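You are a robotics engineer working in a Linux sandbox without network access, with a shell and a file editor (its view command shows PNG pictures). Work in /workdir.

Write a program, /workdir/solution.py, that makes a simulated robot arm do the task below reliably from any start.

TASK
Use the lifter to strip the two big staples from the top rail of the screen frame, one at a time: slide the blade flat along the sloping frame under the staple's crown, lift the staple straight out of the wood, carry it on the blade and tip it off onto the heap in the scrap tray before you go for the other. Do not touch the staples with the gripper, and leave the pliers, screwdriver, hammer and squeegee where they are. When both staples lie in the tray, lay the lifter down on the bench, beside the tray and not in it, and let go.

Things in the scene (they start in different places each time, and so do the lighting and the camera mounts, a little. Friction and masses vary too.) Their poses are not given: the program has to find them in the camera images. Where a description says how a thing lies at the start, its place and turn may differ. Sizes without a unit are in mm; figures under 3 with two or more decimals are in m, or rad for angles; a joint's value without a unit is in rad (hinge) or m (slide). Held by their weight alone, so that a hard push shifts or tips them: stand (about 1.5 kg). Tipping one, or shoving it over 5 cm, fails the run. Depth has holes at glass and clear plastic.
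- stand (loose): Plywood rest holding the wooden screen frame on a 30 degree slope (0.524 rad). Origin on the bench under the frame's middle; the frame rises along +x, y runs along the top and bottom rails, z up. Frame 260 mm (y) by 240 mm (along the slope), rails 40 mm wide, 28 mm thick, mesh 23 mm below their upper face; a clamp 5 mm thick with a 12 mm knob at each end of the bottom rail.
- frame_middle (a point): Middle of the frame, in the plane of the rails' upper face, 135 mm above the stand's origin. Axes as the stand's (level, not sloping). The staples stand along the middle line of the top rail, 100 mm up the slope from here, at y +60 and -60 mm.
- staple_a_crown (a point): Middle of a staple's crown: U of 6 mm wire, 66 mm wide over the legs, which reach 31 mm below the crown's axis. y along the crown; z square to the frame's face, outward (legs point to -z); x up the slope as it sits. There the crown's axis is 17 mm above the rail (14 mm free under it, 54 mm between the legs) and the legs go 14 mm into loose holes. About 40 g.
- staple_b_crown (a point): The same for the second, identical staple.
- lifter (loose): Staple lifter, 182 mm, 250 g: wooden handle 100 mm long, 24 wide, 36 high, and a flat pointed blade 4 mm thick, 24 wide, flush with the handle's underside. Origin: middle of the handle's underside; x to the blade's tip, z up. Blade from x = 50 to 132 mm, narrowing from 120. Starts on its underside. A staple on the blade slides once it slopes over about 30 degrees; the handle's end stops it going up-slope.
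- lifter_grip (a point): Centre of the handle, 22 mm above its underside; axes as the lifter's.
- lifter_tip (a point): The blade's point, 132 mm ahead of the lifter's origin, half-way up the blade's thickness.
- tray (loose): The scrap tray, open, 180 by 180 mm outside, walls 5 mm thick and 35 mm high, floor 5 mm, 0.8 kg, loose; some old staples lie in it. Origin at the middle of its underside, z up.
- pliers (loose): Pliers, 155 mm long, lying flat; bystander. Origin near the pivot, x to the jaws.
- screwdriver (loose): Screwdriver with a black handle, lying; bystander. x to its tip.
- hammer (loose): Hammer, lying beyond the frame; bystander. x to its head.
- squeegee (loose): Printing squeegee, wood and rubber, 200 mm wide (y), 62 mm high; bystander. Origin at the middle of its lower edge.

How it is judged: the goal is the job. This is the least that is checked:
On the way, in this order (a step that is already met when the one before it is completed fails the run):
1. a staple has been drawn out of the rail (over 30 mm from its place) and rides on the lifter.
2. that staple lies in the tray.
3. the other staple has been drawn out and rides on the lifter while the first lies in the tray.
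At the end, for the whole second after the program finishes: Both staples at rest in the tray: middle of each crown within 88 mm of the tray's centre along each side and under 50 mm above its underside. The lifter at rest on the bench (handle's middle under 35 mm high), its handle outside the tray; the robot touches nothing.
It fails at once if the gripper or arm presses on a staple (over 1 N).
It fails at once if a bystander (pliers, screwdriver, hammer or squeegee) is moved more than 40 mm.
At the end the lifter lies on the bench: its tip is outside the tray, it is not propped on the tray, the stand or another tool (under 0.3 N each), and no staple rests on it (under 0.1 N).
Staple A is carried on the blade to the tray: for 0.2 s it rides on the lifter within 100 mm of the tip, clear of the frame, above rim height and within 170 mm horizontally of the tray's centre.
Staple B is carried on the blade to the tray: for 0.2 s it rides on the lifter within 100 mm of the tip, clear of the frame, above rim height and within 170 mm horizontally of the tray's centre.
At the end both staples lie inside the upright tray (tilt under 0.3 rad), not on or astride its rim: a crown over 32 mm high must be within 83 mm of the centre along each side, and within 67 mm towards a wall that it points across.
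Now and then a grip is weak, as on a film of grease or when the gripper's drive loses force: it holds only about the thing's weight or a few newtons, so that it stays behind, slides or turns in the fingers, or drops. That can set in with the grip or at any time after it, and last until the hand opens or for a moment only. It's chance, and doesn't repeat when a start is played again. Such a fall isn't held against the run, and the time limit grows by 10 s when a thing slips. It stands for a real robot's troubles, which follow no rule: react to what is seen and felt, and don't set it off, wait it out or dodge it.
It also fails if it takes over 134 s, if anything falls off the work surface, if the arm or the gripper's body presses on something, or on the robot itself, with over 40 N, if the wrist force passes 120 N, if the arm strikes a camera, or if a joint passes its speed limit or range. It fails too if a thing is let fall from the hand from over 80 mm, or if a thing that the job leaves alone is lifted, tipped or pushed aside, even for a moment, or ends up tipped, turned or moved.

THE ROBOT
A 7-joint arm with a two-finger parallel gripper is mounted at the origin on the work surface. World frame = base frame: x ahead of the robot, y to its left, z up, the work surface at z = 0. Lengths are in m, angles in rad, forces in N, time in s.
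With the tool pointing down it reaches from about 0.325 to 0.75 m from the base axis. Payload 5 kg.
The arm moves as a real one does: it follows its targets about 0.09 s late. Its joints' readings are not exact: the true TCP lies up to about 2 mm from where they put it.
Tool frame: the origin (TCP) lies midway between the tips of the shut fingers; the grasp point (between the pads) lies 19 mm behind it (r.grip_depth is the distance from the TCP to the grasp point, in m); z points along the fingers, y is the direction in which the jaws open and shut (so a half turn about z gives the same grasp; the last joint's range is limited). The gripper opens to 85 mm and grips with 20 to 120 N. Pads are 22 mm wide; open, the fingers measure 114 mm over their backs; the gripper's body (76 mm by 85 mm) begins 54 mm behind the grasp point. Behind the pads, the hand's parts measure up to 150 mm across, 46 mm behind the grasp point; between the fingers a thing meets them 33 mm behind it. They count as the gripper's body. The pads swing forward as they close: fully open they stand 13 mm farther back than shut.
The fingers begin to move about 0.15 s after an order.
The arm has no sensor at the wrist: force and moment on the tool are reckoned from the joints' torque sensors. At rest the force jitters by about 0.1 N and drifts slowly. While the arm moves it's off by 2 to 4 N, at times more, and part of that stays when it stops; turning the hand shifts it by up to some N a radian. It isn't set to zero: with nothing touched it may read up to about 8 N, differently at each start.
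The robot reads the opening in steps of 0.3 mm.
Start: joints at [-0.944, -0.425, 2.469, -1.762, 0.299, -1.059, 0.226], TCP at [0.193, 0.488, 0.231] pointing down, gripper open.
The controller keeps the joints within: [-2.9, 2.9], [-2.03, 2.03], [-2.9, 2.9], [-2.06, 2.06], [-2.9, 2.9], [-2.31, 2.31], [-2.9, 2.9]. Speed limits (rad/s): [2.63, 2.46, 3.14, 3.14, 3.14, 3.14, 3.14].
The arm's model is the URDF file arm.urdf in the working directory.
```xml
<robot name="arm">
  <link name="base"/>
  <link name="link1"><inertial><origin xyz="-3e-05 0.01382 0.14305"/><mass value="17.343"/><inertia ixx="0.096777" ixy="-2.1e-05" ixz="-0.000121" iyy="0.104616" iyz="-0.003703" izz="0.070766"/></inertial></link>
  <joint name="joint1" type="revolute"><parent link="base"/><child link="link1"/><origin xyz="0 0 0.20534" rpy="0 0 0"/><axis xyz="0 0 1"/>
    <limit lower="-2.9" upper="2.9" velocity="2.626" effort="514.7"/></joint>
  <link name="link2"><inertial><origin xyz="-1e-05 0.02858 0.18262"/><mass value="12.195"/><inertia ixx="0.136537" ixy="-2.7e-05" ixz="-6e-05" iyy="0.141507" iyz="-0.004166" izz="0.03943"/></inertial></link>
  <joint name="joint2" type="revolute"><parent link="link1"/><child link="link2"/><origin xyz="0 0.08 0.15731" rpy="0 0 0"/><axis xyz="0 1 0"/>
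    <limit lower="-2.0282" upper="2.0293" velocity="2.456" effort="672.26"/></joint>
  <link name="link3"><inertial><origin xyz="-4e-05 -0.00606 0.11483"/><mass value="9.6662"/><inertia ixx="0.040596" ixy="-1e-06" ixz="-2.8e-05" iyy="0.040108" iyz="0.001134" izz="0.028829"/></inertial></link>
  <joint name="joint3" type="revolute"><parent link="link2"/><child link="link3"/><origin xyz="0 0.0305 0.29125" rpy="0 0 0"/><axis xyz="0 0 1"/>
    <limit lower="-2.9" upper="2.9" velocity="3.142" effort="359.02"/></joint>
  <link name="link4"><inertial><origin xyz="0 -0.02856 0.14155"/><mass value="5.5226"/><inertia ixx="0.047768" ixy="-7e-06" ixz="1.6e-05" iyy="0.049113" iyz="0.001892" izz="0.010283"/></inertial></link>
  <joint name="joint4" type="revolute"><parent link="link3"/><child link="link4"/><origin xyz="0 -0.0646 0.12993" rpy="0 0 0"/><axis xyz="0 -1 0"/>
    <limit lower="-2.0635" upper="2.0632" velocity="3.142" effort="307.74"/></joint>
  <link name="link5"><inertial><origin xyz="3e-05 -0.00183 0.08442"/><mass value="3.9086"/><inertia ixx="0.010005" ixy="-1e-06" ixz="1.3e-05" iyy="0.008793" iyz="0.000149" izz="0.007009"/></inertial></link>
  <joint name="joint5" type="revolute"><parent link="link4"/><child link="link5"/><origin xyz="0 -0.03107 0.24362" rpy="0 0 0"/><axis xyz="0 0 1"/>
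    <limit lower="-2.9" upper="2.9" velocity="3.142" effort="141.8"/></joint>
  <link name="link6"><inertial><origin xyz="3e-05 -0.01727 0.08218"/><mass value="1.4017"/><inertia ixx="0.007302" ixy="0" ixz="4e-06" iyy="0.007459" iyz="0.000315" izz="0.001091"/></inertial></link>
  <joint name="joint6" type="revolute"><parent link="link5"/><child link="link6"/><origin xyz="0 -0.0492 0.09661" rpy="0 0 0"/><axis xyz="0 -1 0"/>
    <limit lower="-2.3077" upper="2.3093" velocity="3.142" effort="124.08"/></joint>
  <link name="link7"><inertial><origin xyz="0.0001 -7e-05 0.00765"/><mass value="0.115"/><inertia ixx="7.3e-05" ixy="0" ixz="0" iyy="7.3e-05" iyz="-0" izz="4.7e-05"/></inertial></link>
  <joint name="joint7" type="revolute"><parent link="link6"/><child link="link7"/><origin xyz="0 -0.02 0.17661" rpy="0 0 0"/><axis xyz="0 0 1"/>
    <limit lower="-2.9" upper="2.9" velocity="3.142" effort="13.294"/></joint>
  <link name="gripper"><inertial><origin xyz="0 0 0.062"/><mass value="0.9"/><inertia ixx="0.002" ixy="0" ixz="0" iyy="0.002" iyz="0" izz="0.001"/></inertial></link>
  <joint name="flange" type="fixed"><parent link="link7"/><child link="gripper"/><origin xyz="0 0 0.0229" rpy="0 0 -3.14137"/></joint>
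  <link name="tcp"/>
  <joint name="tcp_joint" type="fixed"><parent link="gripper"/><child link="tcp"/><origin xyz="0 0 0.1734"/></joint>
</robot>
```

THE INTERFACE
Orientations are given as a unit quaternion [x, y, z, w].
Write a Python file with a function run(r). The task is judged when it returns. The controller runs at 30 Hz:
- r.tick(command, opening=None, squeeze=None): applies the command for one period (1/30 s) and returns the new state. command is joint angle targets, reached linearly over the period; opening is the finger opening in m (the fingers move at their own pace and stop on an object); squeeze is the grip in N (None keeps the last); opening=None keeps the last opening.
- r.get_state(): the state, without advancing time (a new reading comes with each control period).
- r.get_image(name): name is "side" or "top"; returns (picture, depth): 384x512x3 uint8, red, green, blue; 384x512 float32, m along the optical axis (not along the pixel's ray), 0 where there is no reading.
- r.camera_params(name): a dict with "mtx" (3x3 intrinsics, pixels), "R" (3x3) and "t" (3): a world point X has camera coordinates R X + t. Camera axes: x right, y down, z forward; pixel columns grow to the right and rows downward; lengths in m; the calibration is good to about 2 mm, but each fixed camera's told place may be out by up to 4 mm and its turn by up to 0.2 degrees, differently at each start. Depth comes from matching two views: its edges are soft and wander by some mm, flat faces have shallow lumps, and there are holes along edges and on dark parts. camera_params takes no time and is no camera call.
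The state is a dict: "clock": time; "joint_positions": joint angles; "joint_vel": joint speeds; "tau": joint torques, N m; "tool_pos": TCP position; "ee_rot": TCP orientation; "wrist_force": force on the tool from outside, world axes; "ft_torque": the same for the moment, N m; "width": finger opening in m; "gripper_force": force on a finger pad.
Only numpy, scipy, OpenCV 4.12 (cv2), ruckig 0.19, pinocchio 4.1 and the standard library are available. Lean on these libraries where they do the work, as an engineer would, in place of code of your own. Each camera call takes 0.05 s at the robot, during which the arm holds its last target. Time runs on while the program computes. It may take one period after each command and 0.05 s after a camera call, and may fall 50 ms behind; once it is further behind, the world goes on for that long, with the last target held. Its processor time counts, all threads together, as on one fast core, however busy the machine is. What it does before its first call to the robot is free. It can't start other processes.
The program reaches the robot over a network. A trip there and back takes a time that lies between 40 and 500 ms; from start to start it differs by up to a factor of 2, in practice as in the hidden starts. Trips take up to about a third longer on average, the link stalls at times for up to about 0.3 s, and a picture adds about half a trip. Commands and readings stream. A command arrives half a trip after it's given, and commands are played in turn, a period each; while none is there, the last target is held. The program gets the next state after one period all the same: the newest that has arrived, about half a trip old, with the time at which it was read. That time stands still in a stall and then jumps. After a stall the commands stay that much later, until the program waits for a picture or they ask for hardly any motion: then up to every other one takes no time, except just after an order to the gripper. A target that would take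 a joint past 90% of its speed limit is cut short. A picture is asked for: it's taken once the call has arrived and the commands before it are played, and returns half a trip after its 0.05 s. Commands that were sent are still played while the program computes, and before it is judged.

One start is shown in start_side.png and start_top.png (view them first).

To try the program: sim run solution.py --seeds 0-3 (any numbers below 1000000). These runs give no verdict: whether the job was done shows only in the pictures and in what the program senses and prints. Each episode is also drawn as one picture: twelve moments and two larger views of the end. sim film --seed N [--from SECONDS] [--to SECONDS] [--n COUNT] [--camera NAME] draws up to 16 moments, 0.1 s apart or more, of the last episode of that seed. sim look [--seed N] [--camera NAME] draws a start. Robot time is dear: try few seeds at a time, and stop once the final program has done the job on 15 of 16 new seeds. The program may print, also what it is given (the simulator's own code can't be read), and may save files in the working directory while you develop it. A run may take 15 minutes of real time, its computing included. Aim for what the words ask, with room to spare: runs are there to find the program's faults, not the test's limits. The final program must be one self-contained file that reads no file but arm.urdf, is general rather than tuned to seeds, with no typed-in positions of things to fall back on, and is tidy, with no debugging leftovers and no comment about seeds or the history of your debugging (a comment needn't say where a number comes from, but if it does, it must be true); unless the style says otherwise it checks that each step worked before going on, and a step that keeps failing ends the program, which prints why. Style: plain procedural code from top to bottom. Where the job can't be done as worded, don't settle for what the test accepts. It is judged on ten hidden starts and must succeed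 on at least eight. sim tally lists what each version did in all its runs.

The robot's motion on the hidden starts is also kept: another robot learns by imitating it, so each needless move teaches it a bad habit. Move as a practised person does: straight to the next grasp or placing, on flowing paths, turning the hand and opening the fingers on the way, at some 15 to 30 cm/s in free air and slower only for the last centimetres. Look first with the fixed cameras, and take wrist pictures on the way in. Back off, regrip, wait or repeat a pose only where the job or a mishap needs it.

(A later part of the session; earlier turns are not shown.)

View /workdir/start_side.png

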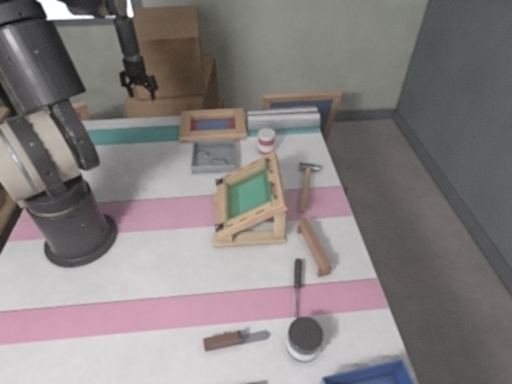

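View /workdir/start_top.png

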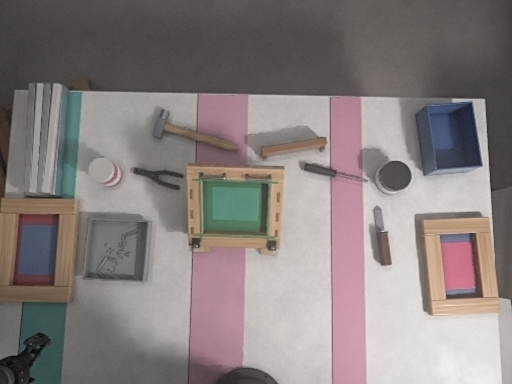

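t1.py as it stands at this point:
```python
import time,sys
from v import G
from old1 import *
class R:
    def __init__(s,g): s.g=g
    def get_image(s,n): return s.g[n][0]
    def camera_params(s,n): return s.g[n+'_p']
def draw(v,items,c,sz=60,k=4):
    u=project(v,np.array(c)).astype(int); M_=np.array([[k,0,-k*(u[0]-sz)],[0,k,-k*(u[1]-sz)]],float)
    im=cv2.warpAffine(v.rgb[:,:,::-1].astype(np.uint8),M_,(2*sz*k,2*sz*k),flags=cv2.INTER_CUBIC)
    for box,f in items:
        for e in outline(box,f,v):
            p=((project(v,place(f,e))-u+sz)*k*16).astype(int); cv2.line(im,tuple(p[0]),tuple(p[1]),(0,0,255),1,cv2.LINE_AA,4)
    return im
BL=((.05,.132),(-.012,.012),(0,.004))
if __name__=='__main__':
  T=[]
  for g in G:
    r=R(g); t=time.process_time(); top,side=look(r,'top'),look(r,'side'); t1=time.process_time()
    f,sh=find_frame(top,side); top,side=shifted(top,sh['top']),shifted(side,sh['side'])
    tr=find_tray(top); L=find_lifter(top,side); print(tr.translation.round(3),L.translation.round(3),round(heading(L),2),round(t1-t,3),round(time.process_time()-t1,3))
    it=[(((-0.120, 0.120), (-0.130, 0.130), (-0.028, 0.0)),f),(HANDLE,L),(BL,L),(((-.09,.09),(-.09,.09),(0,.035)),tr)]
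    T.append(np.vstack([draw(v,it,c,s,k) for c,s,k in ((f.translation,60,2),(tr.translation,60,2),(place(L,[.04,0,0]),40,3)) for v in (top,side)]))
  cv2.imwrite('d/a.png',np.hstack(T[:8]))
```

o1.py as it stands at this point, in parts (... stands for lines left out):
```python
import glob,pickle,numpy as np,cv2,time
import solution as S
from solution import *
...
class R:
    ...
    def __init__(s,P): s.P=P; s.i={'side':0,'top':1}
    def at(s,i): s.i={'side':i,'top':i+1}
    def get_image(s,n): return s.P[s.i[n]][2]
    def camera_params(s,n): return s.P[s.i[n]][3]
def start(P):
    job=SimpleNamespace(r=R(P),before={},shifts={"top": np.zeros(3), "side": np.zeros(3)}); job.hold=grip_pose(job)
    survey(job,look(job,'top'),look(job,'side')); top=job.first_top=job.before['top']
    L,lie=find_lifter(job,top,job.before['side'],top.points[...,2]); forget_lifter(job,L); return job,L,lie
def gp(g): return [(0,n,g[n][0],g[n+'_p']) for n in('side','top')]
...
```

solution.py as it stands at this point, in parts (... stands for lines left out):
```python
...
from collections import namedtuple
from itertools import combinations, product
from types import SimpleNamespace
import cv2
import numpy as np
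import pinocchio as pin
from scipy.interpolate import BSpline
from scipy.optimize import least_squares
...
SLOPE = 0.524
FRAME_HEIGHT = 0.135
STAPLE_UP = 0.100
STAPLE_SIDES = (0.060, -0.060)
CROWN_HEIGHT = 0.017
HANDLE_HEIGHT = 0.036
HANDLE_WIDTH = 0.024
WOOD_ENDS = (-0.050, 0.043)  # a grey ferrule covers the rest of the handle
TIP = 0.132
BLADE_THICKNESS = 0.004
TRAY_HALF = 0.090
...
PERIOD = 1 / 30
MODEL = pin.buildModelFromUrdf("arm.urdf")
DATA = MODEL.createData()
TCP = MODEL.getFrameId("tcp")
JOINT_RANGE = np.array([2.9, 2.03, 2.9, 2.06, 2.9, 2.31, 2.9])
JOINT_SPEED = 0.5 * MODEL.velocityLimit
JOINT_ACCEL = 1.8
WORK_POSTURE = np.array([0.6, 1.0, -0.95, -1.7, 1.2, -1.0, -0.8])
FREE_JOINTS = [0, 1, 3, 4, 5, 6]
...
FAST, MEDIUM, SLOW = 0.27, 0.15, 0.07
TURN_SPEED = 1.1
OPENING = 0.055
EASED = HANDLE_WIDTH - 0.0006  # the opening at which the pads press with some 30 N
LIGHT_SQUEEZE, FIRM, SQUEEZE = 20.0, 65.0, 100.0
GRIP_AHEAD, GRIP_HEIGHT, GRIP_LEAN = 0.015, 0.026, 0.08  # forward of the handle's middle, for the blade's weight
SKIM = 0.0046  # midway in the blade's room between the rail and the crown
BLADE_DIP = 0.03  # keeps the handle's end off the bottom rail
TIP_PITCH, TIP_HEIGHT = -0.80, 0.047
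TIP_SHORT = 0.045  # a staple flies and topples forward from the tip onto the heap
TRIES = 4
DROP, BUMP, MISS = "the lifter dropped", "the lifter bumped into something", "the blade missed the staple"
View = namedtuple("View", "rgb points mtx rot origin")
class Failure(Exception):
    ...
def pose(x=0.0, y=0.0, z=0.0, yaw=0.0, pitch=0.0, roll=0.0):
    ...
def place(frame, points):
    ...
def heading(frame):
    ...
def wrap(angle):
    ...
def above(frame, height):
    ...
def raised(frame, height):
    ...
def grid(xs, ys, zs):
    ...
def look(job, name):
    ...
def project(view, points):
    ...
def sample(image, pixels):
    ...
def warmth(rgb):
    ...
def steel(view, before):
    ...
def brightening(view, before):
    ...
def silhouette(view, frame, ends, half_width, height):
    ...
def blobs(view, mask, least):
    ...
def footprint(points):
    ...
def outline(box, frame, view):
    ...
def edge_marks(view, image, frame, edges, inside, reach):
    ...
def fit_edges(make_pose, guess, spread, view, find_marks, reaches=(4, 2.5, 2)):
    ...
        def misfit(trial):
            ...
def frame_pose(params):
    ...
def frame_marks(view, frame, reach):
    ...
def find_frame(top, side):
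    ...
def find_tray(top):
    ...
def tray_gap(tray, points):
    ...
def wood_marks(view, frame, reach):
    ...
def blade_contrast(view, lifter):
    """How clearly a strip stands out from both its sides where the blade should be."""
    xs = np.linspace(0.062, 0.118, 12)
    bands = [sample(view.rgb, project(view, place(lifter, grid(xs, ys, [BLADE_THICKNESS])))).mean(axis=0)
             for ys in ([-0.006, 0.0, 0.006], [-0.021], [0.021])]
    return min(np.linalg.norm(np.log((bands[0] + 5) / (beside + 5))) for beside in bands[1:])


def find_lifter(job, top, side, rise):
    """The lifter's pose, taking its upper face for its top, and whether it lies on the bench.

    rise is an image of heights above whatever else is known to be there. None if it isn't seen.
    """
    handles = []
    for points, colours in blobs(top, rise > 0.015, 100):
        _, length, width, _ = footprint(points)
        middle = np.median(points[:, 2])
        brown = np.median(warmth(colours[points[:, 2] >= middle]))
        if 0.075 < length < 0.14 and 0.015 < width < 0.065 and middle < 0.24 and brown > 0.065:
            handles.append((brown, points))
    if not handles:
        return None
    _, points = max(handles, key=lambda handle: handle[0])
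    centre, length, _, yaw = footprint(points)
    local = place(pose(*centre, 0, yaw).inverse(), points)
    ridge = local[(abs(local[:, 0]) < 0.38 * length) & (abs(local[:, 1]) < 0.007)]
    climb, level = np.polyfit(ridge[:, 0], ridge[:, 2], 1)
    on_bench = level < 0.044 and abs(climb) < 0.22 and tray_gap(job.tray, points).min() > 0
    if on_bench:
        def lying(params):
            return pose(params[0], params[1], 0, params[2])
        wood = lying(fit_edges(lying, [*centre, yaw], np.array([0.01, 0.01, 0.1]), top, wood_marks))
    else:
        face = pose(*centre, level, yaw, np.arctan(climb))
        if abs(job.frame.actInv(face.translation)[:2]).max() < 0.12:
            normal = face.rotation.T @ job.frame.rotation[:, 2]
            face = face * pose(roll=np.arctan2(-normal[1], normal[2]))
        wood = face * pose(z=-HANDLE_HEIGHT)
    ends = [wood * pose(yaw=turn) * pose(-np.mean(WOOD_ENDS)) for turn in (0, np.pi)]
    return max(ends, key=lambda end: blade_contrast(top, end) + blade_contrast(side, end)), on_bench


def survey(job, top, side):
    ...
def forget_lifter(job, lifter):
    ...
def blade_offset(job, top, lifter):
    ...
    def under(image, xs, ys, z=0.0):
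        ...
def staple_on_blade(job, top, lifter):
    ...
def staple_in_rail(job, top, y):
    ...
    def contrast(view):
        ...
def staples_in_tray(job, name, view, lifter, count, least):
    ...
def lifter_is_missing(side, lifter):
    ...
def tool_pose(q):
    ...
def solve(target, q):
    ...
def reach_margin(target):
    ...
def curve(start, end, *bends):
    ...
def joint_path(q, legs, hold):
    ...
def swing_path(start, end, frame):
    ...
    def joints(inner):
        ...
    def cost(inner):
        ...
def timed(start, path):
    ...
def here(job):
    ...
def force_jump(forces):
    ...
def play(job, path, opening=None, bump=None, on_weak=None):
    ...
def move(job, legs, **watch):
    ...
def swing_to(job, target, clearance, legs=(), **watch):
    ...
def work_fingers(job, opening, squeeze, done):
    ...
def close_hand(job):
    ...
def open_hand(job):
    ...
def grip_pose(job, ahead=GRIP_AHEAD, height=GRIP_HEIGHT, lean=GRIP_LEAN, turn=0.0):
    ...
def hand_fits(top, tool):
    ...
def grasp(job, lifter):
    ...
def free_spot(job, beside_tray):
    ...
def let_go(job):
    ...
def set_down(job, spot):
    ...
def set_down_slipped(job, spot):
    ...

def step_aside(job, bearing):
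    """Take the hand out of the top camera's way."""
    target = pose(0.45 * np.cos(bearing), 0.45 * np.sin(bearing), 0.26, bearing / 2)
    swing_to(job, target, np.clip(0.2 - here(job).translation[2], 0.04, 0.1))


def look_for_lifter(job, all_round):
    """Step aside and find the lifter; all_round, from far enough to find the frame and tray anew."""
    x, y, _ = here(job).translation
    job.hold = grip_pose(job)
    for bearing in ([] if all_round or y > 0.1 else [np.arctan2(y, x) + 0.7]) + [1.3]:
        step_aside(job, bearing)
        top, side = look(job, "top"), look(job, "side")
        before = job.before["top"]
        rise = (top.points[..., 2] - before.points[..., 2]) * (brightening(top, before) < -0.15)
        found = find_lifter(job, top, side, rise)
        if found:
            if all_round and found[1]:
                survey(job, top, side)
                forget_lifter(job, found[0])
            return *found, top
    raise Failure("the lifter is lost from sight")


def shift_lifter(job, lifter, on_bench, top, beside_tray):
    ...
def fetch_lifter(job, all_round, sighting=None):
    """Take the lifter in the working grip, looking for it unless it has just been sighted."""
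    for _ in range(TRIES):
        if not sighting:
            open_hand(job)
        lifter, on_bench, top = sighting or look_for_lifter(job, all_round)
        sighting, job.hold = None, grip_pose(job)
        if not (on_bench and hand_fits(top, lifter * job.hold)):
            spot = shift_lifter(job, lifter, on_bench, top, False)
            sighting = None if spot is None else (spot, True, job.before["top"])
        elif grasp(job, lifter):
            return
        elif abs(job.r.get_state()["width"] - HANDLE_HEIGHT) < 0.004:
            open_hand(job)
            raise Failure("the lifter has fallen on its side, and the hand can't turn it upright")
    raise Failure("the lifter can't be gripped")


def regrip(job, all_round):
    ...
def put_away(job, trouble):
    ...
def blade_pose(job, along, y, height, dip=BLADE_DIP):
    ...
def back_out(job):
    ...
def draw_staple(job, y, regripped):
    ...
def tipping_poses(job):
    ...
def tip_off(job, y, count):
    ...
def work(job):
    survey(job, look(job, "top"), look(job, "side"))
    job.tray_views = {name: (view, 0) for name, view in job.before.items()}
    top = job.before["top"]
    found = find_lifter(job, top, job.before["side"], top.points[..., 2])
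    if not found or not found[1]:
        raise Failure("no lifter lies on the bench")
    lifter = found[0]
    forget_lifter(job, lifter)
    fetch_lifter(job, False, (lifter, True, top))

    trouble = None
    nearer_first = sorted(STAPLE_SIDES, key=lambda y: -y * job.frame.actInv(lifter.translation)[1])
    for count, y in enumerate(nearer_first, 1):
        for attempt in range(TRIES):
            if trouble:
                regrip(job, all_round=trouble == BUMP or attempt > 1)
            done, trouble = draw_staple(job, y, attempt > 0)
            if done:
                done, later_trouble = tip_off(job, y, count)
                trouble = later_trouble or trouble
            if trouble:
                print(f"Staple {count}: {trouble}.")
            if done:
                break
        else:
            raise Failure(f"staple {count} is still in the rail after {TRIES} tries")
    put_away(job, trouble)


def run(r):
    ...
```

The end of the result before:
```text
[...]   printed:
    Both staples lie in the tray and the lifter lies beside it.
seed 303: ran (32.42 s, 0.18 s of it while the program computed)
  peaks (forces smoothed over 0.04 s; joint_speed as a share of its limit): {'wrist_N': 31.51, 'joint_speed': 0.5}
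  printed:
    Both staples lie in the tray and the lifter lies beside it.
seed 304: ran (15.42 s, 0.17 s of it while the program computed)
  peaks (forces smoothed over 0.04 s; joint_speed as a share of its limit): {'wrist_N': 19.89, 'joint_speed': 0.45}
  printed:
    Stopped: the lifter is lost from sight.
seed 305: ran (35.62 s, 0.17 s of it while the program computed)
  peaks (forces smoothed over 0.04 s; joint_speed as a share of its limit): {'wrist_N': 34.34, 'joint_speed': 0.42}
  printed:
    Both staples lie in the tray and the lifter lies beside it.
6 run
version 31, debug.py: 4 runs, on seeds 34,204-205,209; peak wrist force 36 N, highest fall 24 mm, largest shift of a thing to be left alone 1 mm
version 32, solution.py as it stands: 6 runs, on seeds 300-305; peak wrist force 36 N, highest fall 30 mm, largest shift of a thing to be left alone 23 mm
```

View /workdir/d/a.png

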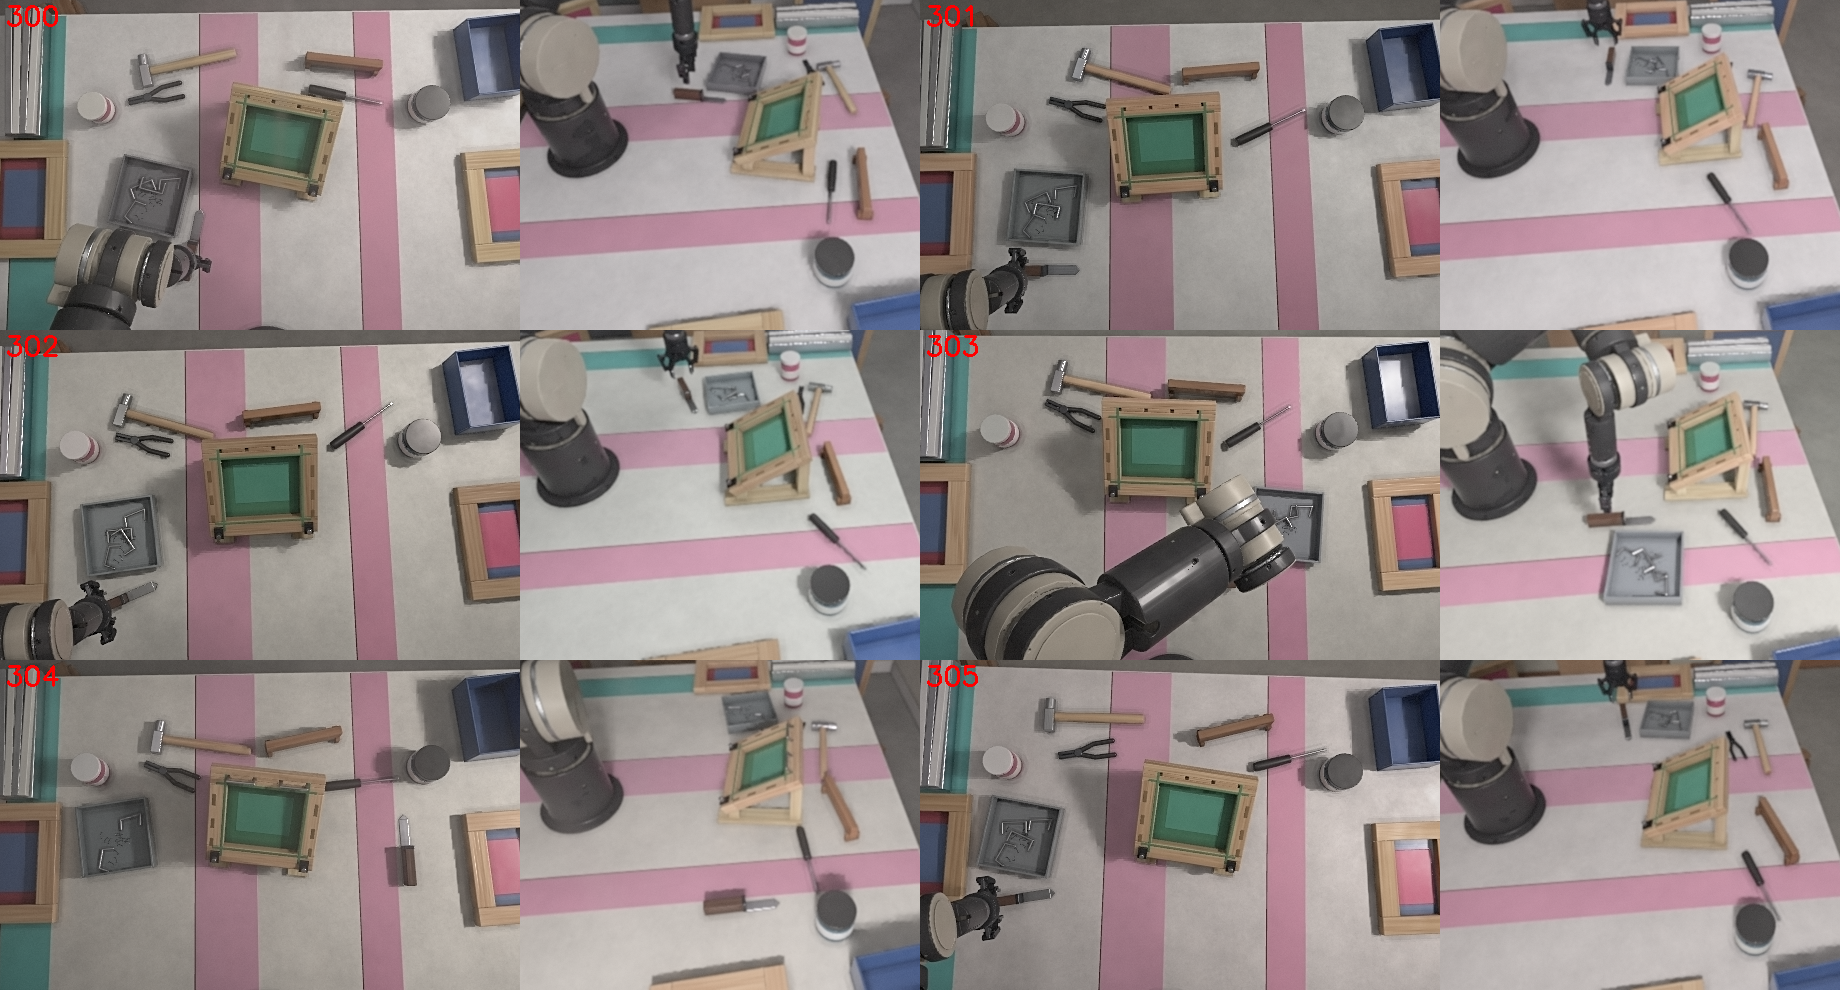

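```bash
cd /workdir && ls pics/film_*_304.png; sim film --seed 304 --from 0 --to 15.4 --n 16 --camera top; for s in 300:32.3 301:33.8 302:32.1 303:32.4 304:15.4 305:35.6; do sim film --seed ${s%:*} --from 0.1 --to ${s#*:} --n 2 --camera top; done
```

View /workdir/pics/part_15_304.png

```text
pics/film_141_304.png
picture: /workdir/pics/part_15_304.png
picture: /workdir/pics/part_16_300.png
picture: /workdir/pics/part_17_301.png
picture: /workdir/pics/part_18_302.png
picture: /workdir/pics/part_19_303.png
picture: /workdir/pics/part_20_304.png
picture: /workdir/pics/part_21_305.png
```

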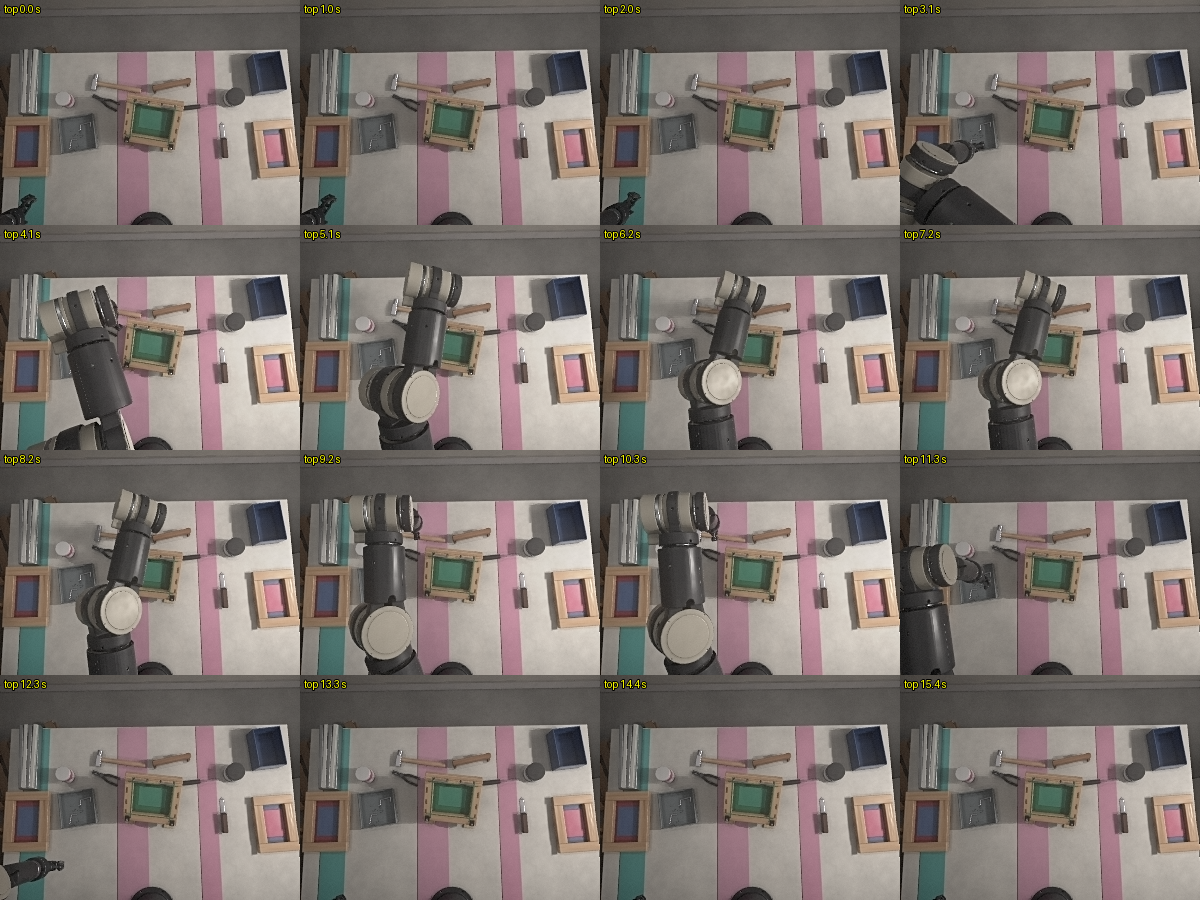

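```bash
cd /workdir && cat grab.py v.py o8.py; ls d/g*.pkl | wc -l; sim run grab.py --seeds 304 ; ls -t d | head -2
```

```text
import numpy as np, pickle, time, os
def run(r):
    out={}
    s=r.get_state(); pass
    for n in ('top','side'):
        out[n]=[r.get_image(n) for i in range(1)]
        out[n+'_p']=r.camera_params(n)
        print(r.get_state()['clock'])
    out['s']=s
    k=0
    while os.path.exists(f'd/g{k}.pkl'): k+=1
    pickle.dump(out,open(f'd/g{time.time_ns()}.pkl','wb'))
import pickle,glob,cv2,numpy as np
G=[pickle.load(open(f,'rb')) for f in sorted(glob.glob('d/g*.pkl'))]
if __name__=='__main__':
  for n in ('top','side'):
    ims=[g[n][0][0][:,:,::-1] for g in G]
    cv2.imwrite(f'd/{n}.png',np.vstack([np.hstack(ims[i:i+3]) for i in range(0,12,3)]))
def cloud(d,p):
    K,R,t=p['mtx'],p['R'],p['t']
    v,u=np.mgrid[:d.shape[0],:d.shape[1]]
    X=np.stack([(u-K[0,2])/K[0,0]*d,(v-K[1,2])/K[1,1]*d,d],-1)
    return (X-t)@R
from o1 import *
from t1 import draw,BL
from v import G
import io,contextlib
T=[];rows=[]
for k,g in enumerate(G):
    b=io.StringIO(); t=time.process_time()
    try:
        with contextlib.redirect_stdout(b): job,L,on=start(gp(g))
    except Exception as e: print(k,'FAIL',repr(e)); continue
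    t=time.process_time()-t
    job.r.at(0); top=look(job,'top'); side=look(job,'side')
    c=[blade_contrast(top,e)+blade_contrast(side,e) for e in (L,L*pose(-.007,yaw=np.pi))]
    rows.append([*job.frame.translation[:2],heading(job.frame),job.tray.translation[0],abs(job.tray.translation[1]),L.translation[0],abs(L.translation[1]),heading(L),float(b.getvalue().split()[1]),*c,on,hand_fits(job.before['top'],L*job.hold),t,*(job.shifts['top']-job.shifts['side'])[:2]])
    it=[(((-0.120, 0.120), (-0.130, 0.130), (-0.028, 0.0)),job.frame),(((-.05,.05),(-.012,.012),(0,.036)),L),(BL,L),(((-.09,.09),(-.09,.09),(0,.035)),job.tray)]
    T.append(np.vstack([draw(top,it,c,60,1) for c in (job.frame.translation,job.tray.translation)]+[draw(top,it,place(L,[.04,0,0]),30,2)]))
a=np.array(rows,float); print(len(a)); print(a.min(0)); print(a.max(0)); print((a[:,9]-a[:,10]).min(), a[:,-2:].mean(0),a[:,-2:].std(0))
cv2.imwrite('d/a.png',np.vstack([np.hstack(T[i:i+16]) for i in range(0,64,16)]))
64
seed 304: ran (2.5 s)
  peaks (forces smoothed over 0.04 s; joint_speed as a share of its limit): {'wrist_N': 0.03, 'joint_speed': 0.0}
  printed:
    0.4083
    1.0167
1 run
g1799217875321010061.pkl
a.png
```

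```bash
cd /workdir && cat > o14.py <<'E'
# features of every lifter candidate, with loose gates
from o1 import *
from v import G
rows=[]
for k,g in enumerate(G):
    job=SimpleNamespace(r=R(gp(g)),before={},shifts={"top": np.zeros(3), "side": np.zeros(3)})
    survey(job,look(job,'top'),look(job,'side')); top,side=job.before['top'],job.before['side']
    bench=np.median(top.rgb[abs(top.points[...,2])<.005].sum(-1))
    for points,colours in blobs(top,top.points[...,2]>.015,100):
        centre,length,width,yaw=footprint(points); middle=np.median(points[:,2]); up=colours[points[:,2]>=middle]; brown=np.median(warmth(up))
        if not(.06<length<.17 and .012<width<.08 and middle<.24 and brown>.03): continue
        local = place(pose(*centre, 0, yaw).inverse(), points)
        ridge = local[(abs(local[:, 0]) < 0.38 * length) & (abs(local[:, 1]) < 0.007)]
        climb, level = np.polyfit(ridge[:, 0], ridge[:, 2], 1)
        lying=lambda p:pose(p[0],p[1],0,p[2]); wood=lying(fit_edges(lying,[*centre,yaw],np.array([.01,.01,.1]),top,wood_marks))
        ends=[wood*pose(yaw=t)*pose(-np.mean(WOOD_ENDS)) for t in (0,np.pi)]
        c=sorted((blade_contrast(top,e)+blade_contrast(side,e) for e in ends))
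        m=np.median(up,0)
        rows.append([k,*centre,length,width,level,brown,m.sum()/bench,c[1],c[0],(m[0]-m[1])/max(m[0]-m[2],1)])
a=np.array(rows); true=(a[:,1]<.56)&(abs(a[:,2])>.2)&(abs(a[:,2])<.46)
print('k x y len wid level brown light blade other hue'); print(true.sum(),len(G)); print(a[true].min(0)); print(a[true].max(0)); print(a[~true])
E
python3 o14.py
```

```text
k x y len wid level brown light blade other hue
65 65
[ 0.     0.388 -0.412  0.096  0.029  0.03   0.089  0.347  0.092  0.003  0.643]
[64.     0.537  0.388  0.112  0.041  0.037  0.206  0.635  1.373  0.317  0.857]
[[ 0.     0.739 -0.198  0.092  0.025  0.022  0.034  0.391  0.536  0.096  0.5  ]
 [ 1.     0.089  0.002  0.1    0.021  0.043  0.031  0.275  1.046  0.651  1.25 ]
 [ 2.     0.731 -0.188  0.099  0.034  0.019  0.033  0.557  0.398  0.274  0.6  ]
 [ 3.     0.724 -0.259  0.11   0.028  0.024  0.043  0.402  0.512  0.332  0.625]
 [ 3.     0.079  0.003  0.162  0.056  0.063  0.038  0.367  0.771  0.6    1.   ]
 [ 4.     0.723 -0.243  0.095  0.027  0.022  0.052  0.379  0.169  0.066  0.929]
 [ 4.     0.092  0.007  0.086  0.017  0.025  0.03   0.252  0.184  0.107  1.25 ]
 [ 5.     0.699 -0.272  0.097  0.024  0.021  0.037  0.4    0.429  0.012  1.   ]
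 [ 6.     0.675 -0.193  0.089  0.034  0.023  0.035  0.318  0.575  0.205  0.714]
 [ 7.     0.7   -0.224  0.104  0.022  0.023  0.041  0.502  0.649  0.097  1.077]
 [ 8.     0.64  -0.247  0.105  0.024  0.022  0.038  0.398  0.252  0.191  0.909]
 [ 8.     0.083 -0.004  0.103  0.025  0.04   0.033  0.313  0.575  0.536  1.   ]
 [ 9.     0.74  -0.246  0.103  0.029  0.024  0.061  0.357  0.178  0.074  1.   ]
 [ 9.     0.694  0.442  0.111  0.079  0.086  0.038  1.027  0.208  0.021  0.615]
 [ 9.     0.097 -0.009  0.092  0.033  0.031  0.043  0.255  0.427  0.081  1.   ]
 [10.     0.792 -0.312  0.097  0.024  0.021  0.053  0.373  0.089  0.038  1.167]
 [11.     0.719 -0.249  0.156  0.064  0.021  0.061  0.4    0.65   0.043  0.864]
 [12.     0.675 -0.221  0.106  0.025  0.023  0.039  0.433  0.198  0.194  0.833]
 [13.     0.708 -0.226  0.092  0.027  0.023  0.034  0.43   0.216  0.153  0.636]
 [13.     0.08  -0.003  0.144  0.056  0.062  0.035  0.299  0.806  0.675  1.   ]
 [14.     0.66  -0.226  0.098  0.022  0.023  0.033  0.491  0.605  0.027  1.   ]
 [15.     0.681 -0.238  0.101  0.024  0.022  0.032  0.443  0.521  0.113  0.875]
 [16.     0.689  0.447  0.102  0.079  0.085  0.032  0.934  0.069  0.023  0.875]
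 [17.     0.651 -0.243  0.095  0.029  0.021  0.048  0.5    0.55   0.159  1.   ]
 [17.     0.085 -0.005  0.11   0.022  0.046  0.033  0.401  0.529  0.516  1.   ]
 [18.     0.677 -0.225  0.105  0.022  0.021  0.046  0.388  0.175  0.041  1.25 ]
 [18.     0.076 -0.001  0.134  0.036  0.045  0.04   0.336  0.74   0.711  1.   ]
 [19.     0.675 -0.207  0.104  0.025  0.022  0.038  0.484  0.37   0.035  0.833]
 [20.     0.704 -0.257  0.094  0.024  0.022  0.044  0.528  0.239  0.055  1.   ]
 [20.     0.084  0.001  0.125  0.033  0.042  0.041  0.313  1.069  0.749  1.2  ]
 [21.     0.704 -0.215  0.122  0.065  0.023  0.04   0.431  0.419  0.036  0.5  ]
 [22.     0.685  0.449  0.104  0.075  0.084  0.036  0.967  0.132  0.079  0.364]
 [22.     0.692 -0.291  0.102  0.025  0.021  0.051  0.569  0.486  0.034  1.   ]
 [22.     0.082  0.     0.149  0.049  0.053  0.045  0.388  0.744  0.558  0.833]
 [23.     0.714 -0.23   0.095  0.026  0.022  0.043  0.392  0.362  0.171  0.667]
 [23.     0.085 -0.009  0.119  0.028  0.048  0.038  0.318  0.724  0.394  1.   ]
 [24.     0.709 -0.271  0.1    0.029  0.022  0.046  0.465  0.734  0.008  1.   ]
 [25.     0.685  0.444  0.103  0.078  0.081  0.034  1.121  0.285  0.144  0.556]
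 [25.     0.711 -0.299  0.098  0.023  0.025  0.068  0.655  0.661  0.005  0.963]
 [25.     0.082 -0.003  0.112  0.031  0.046  0.044  0.323  0.733  0.553  0.8  ]
 [26.     0.084  0.001  0.128  0.038  0.06   0.054  0.388  0.747  0.483  1.143]
 [27.     0.803 -0.148  0.093  0.026  0.021  0.035  0.409  0.411  0.398  0.636]
 [27.     0.084 -0.011  0.119  0.016  0.03   0.04   0.279  0.706  0.391  1.   ]
 [29.     0.611 -0.22   0.107  0.021  0.02   0.038  0.401  0.369  0.259  0.75 ]
 [30.     0.757 -0.232  0.095  0.03   0.024  0.042  0.364  0.146  0.139  0.6  ]
 [31.     0.666 -0.257  0.097  0.025  0.021  0.032  0.429  0.331  0.151  0.833]
 [32.     0.775 -0.324  0.097  0.021  0.021  0.033  0.466  0.374  0.221  1.   ]
 [33.     0.707 -0.184  0.096  0.07   0.023  0.055  0.452  0.109  0.092  0.75 ]
 [33.     0.093 -0.002  0.088  0.021  0.03   0.041  0.293  0.202  0.095  1.   ]
 [34.     0.695 -0.225  0.101  0.026  0.021  0.033  0.36   0.08   0.076  0.75 ]
 [36.     0.659 -0.204  0.096  0.027  0.021  0.035  0.365  0.295  0.138  0.778]
 [37.     0.7   -0.231  0.098  0.023  0.022  0.036  0.425  0.359  0.177  0.6  ]
 [37.     0.079 -0.01   0.146  0.043  0.053  0.032  0.32   1.163  0.677  1.   ]
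 [38.     0.649 -0.208  0.099  0.034  0.021  0.05   0.498  0.427  0.211  0.778]
 [38.     0.075 -0.005  0.142  0.039  0.053  0.033  0.36   0.766  0.715  1.   ]
 [41.     0.733 -0.295  0.106  0.027  0.025  0.037  0.375  0.712  0.08   1.   ]
 [43.     0.713 -0.237  0.102  0.022  0.021  0.049  0.487  0.246  0.136  0.778]
 [43.     0.079 -0.001  0.154  0.057  0.058  0.031  0.311  1.279  0.829  1.2  ]
 [44.     0.713 -0.181  0.1    0.025  0.021  0.033  0.395  0.352  0.2    0.556]
 [45.     0.699 -0.223  0.099  0.021  0.021  0.034  0.352  0.731  0.022  1.   ]
 [47.     0.706 -0.214  0.091  0.024  0.023  0.039  0.46   0.517  0.131  0.429]
 [48.     0.71  -0.208  0.099  0.028  0.027  0.042  0.492  0.874  0.044  0.833]
 [48.     0.08  -0.015  0.111  0.02   0.034  0.032  0.386  0.591  0.503  1.25 ]
 [49.     0.67  -0.188  0.106  0.024  0.021  0.036  0.411  0.697  0.107  0.556]
 [50.     0.745 -0.258  0.099  0.025  0.022  0.051  0.472  0.2    0.196  0.889]
 [50.     0.681  0.443  0.114  0.069  0.086  0.033  1.006  0.026  0.011  0.2  ]
 [51.     0.688 -0.295  0.098  0.024  0.021  0.048  0.425  0.787  0.293  1.   ]
 [52.     0.653 -0.144  0.108  0.041  0.022  0.043  0.492  0.167  0.068  0.6  ]
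 [53.     0.696 -0.203  0.092  0.022  0.021  0.047  0.471  0.214  0.076  0.714]
 [53.     0.079 -0.005  0.154  0.043  0.051  0.048  0.365  0.632  0.389  1.2  ]
 [54.     0.694 -0.248  0.103  0.026  0.02   0.046  0.485  0.07   0.045  0.722]
 [54.     0.081  0.001  0.144  0.046  0.052  0.033  0.374  0.757  0.649  1.222]
 [55.     0.672 -0.258  0.102  0.031  0.023  0.051  0.53   0.356  0.091  0.9  ]
 [56.     0.65  -0.21   0.107  0.025  0.022  0.05   0.603  0.308  0.154  0.7  ]
 [56.     0.079 -0.     0.124  0.033  0.048  0.035  0.373  0.896  0.714  1.   ]
 [58.     0.659 -0.246  0.108  0.021  0.022  0.032  0.46   0.274  0.169  0.6  ]
 [59.     0.637 -0.2    0.122  0.049  0.021  0.049  0.431  0.278  0.113  0.556]
 [59.     0.085 -0.001  0.128  0.029  0.054  0.046  0.313  0.608  0.48   1.   ]
 [60.     0.699 -0.227  0.095  0.025  0.022  0.047  0.394  0.503  0.123  0.833]
 [60.     0.09  -0.006  0.11   0.026  0.035  0.034  0.278  0.759  0.428  1.   ]
 [62.     0.672 -0.225  0.093  0.031  0.023  0.032  0.428  0.152  0.014  0.667]
 [62.     0.077  0.005  0.156  0.033  0.049  0.038  0.312  1.115  0.734  1.5  ]
 [64.     0.73   0.095  0.095  0.034  0.022  0.173  0.836  0.643  0.513  0.595]
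 [64.     0.085  0.001  0.102  0.021  0.044  0.033  0.333  0.566  0.497  1.   ]]
```

```bash
cd /workdir && sim run grab.py --seeds 400-455 | tail -1; cat > o15.py <<'E'
from o1 import *
from v import G
rows=[]
for k,g in enumerate(G):
    job=SimpleNamespace(r=R(gp(g)),before={},shifts={"top": np.zeros(3), "side": np.zeros(3)})
    try: survey(job,look(job,'top'),look(job,'side'))
    except Failure as e: print(k,e); continue
    top=job.before['top']
    bench=np.median(top.rgb[abs(top.points[...,2])<.005].sum(-1))
    for points,colours in blobs(top,top.points[...,2]>.015,100):
        centre,length,width,yaw=footprint(points); middle=np.median(points[:,2]); up=points[:,2]>=middle; brown=np.median(warmth(colours[up]))
        if not(.05<length<.3 and .012<width<.13 and middle<.24 and brown>.055 and abs(centre[1])<.5): continue
        rows.append([k,*centre,length,width,np.median(points[up,2]),brown,np.median(colours[up].sum(-1))/bench])
a=np.array(rows); true=(a[:,1]<.56)&(a[:,1]>.3)&(abs(a[:,2])>.2)&(abs(a[:,2])<.46)&(a[:,3]<.13)
print('k x y len wid level brown light'); print(true.sum(),len(G),set(range(len(G)))-set(a[true,0].astype(int))); 
for n,m in (('true',true),('hammer',~true&(a[:,2]>.0)&(a[:,5]<.04)),('squeegee',~true&(a[:,5]>.04)),('screw',~true&(a[:,2]<0)&(a[:,5]<.04))):
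    print(n,m.sum()); print(np.percentile(a[m],[0,5,50,95,100],axis=0)); print(a[m].std(0))
print(a[~true&(a[:,3]<.15)])
E
python3 o15.py
```

```text
56 run
k x y len wid level brown light
121 121 set()
true 121
[[  0.      0.388  -0.412   0.095   0.029   0.031   0.086   0.347]
 [  6.      0.402  -0.386   0.098   0.03    0.032   0.099   0.378]
 [ 60.      0.458   0.27    0.105   0.035   0.034   0.145   0.494]
 [114.      0.505   0.38    0.111   0.04    0.036   0.189   0.614]
 [120.      0.537   0.388   0.114   0.043   0.037   0.206   0.677]]
[34.928  0.032  0.335  0.004  0.003  0.001  0.027  0.077]
hammer 99
[[  0.      0.73    0.095   0.095   0.03    0.022   0.102   0.55 ]
 [  4.9     0.75    0.115   0.251   0.078   0.022   0.135   0.613]
 [ 59.      0.795   0.166   0.26    0.087   0.024   0.163   0.856]
 [113.1     0.841   0.216   0.268   0.093   0.025   0.182   0.933]
 [120.      0.871   0.265   0.294   0.1     0.026   0.191   0.966]]
[33.926  0.027  0.034  0.019  0.009  0.001  0.015  0.097]
squeegee 102
[[  0.      0.082  -0.279   0.125   0.036   0.055   0.059   0.326]
 [  6.1     0.748  -0.208   0.205   0.044   0.055   0.165   0.623]
 [ 61.5     0.792  -0.15    0.214   0.049   0.057   0.212   0.7  ]
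 [111.95    0.832  -0.096   0.224   0.057   0.059   0.24    0.778]
 [119.      0.883  -0.004   0.241   0.083   0.061   0.252   0.83 ]]
[34.099  0.075  0.036  0.011  0.006  0.001  0.028  0.061]
screw 9
[[  9.      0.648  -0.299   0.091   0.02    0.023   0.055   0.355]
 [  9.8     0.649  -0.281   0.094   0.021   0.023   0.055   0.356]
 [ 88.      0.7    -0.246   0.102   0.03    0.024   0.061   0.485]
 [116.8     0.732  -0.186   0.135   0.054   0.025   0.069   0.595]
 [118.      0.74   -0.173   0.156   0.064   0.025   0.07    0.655]]
[40.453  0.028  0.033  0.018  0.012  0.001  0.005  0.087]
[[  9.      0.74   -0.246   0.103   0.029   0.025   0.061   0.357]
 [ 25.      0.711  -0.299   0.098   0.023   0.025   0.068   0.655]
 [ 64.      0.73    0.095   0.095   0.034   0.024   0.173   0.839]
 [ 69.      0.082  -0.004   0.125   0.036   0.061   0.059   0.326]
 [ 74.      0.7    -0.254   0.102   0.031   0.025   0.057   0.355]
 [ 88.      0.695  -0.218   0.101   0.032   0.024   0.06    0.485]
 [ 90.      0.701  -0.237   0.104   0.03    0.023   0.07    0.477]
 [ 91.      0.696  -0.252   0.091   0.028   0.023   0.063   0.494]
 [115.      0.648  -0.173   0.101   0.039   0.024   0.056   0.49 ]
 [118.      0.651  -0.207   0.102   0.02    0.023   0.055   0.504]]
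```

```bash
cd /workdir && cp solution.py v32.py && python3 - <<'E'
s=open('solution.py').read()
old=s[s.index("def find_lifter("):s.index("    centre, length, _, yaw = footprint(points)\n    local")]
new='''def find_lifter(job, top, side, rise, lowest):
    """The lifter's pose, taking its upper face for its top, and whether it lies on the bench.

    rise is an image of heights above whatever else is known to be there; a handle whose top is
    lower than lowest is taken for another tool's. None if the lifter isn't seen.
    """
    handles = []
    for points, colours in blobs(top, rise > 0.015, 100):
        _, length, width, _ = footprint(points)
        upper = points[:, 2] >= np.median(points[:, 2])
        height, brown = np.median(points[upper, 2]), np.median(warmth(colours[upper]))
        if 0.075 < length < 0.14 and 0.015 < width < 0.065 and lowest < height < 0.25 and brown > 0.065:
            misfits = (np.array([length, height, brown]) - [0.105, 0.034, 0.145]) / [0.006, 0.003, 0.035]
            handles.append((np.minimum(misfits ** 2, 16).sum(), points))
    if not handles:
        return None
    _, points = min(handles, key=lambda handle: handle[0])
'''
s=s.replace(old,new)
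s=s.replace("find_lifter(job, top, side, rise)\n","find_lifter(job, top, side, rise, 0.0)\n").replace('job.before["side"], top.points[..., 2])','job.before["side"], top.points[..., 2], 0.028)')
open('solution.py','w').write(s)
E
grep -n "find_lifter" solution.py; sed -i 's/top.points\[...,2\]); forget/top.points[...,2],0.028); forget/' o1.py
cat > o16.py <<'E'
from o1 import *
from t1 import draw,BL
from v import G
import v32
T=[];rows=[]
for k,g in enumerate(G):
    try: job,L,on=start(gp(g))
    except Exception as e: print(k,'FAIL',repr(e)); continue
    job.r.at(0); top=look(job,'top'); side=look(job,'side')
    c=[blade_contrast(top,e)+blade_contrast(side,e) for e in (L,L*pose(-.007,yaw=np.pi))]
    rows.append([k,*job.frame.translation[:2],heading(job.frame),job.tray.translation[0],abs(job.tray.translation[1]),L.translation[0],abs(L.translation[1]),heading(L),*c,on,hand_fits(job.before['top'],L*job.hold),*(job.shifts['top']-job.shifts['side'])[:2]])
    it=[(((-0.120, 0.120), (-0.130, 0.130), (-0.028, 0.0)),job.frame),(((-.05,.05),(-.012,.012),(0,.036)),L),(BL,L),(((-.09,.09),(-.09,.09),(0,.035)),job.tray)]
    T.append(np.vstack([draw(top,it,c,60,1) for c in (job.frame.translation,job.tray.translation)]+[draw(top,it,place(L,[.04,0,0]),30,2)]))
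a=np.array(rows,float); print(len(a)); print(a.min(0)); print(a.max(0)); print(a[np.argsort(a[:,9]/(a[:,10]+.02))[:6]]); print('nofit',a[a[:,12]==0,0])
T=T[64:]+[T[0]*0]*7
cv2.imwrite('d/a.png',np.vstack([np.hstack(T[i:i+16]) for i in range(0,64,16)]))
n=0
for f in sorted(glob.glob('d/w*.pkl')):
    P=pickle.load(open(f,'rb'))['pics']
    idx=[i for i,p in enumerate(P) if p[0]=='look_for_lifter' and p[1]=='top']
    if not idx or P[0][1]!='top': continue
    r=[P[1],P[0]]; job,L,_=start(r)
    for i in idx:
        job.r.P=[P[i+1],P[i]]; top,side=look(job,'top'),look(job,'side'); before=job.before['top']
        rise=(top.points[...,2]-before.points[...,2])*(brightening(top,before)<-.15)
        A,B=find_lifter(job,top,side,rise,0.),v32.find_lifter(job,top,side,rise); n+=1
        if bool(A)!=bool(B) or (A and not A[0].isApprox(B[0])): print('differs',f,i,A,B)
print(n,'re-finds compared')
E
python3 o16.py
```

View /workdir/d/a.png

```text
298:def find_lifter(job, top, side, rise, lowest):
712:        found = find_lifter(job, top, side, rise, 0.0)
882:    found = find_lifter(job, top, job.before["side"], top.points[..., 2], 0.028)
121
[ 0.     0.504 -0.067 -0.241  0.372  0.268  0.39   0.259 -0.573  0.092  0.003  1.     0.    -0.011 -0.017]
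[120.      0.631   0.078   0.294   0.528   0.404   0.535   0.411   0.851   1.493   0.317   1.      1.      0.012   0.01 ]
[[91.     0.585 -0.011 -0.002  0.444  0.372  0.492  0.338  0.02   0.163  0.136  1.     1.     0.007 -0.01 ]
 [49.     0.57   0.022  0.03   0.428  0.268  0.447  0.28  -0.2    0.398  0.317  1.     1.    -0.006 -0.008]
 [10.     0.55  -0.028  0.062  0.452  0.32   0.477  0.312  0.381  0.35   0.197  1.     1.    -0.004  0.001]
 [97.     0.531 -0.046 -0.004  0.468  0.3    0.436  0.348 -0.031  0.456  0.203  1.     1.     0.012 -0.009]
 [29.     0.597  0.046 -0.032  0.392  0.312  0.459  0.317  0.339  0.541  0.23   1.     1.    -0.006  0.005]
 [ 3.     0.61  -0.042 -0.014  0.44   0.36   0.42   0.31   0.426  0.583  0.238  1.     1.     0.001 -0.004]]
nofit [48.]
15 re-finds compared
```

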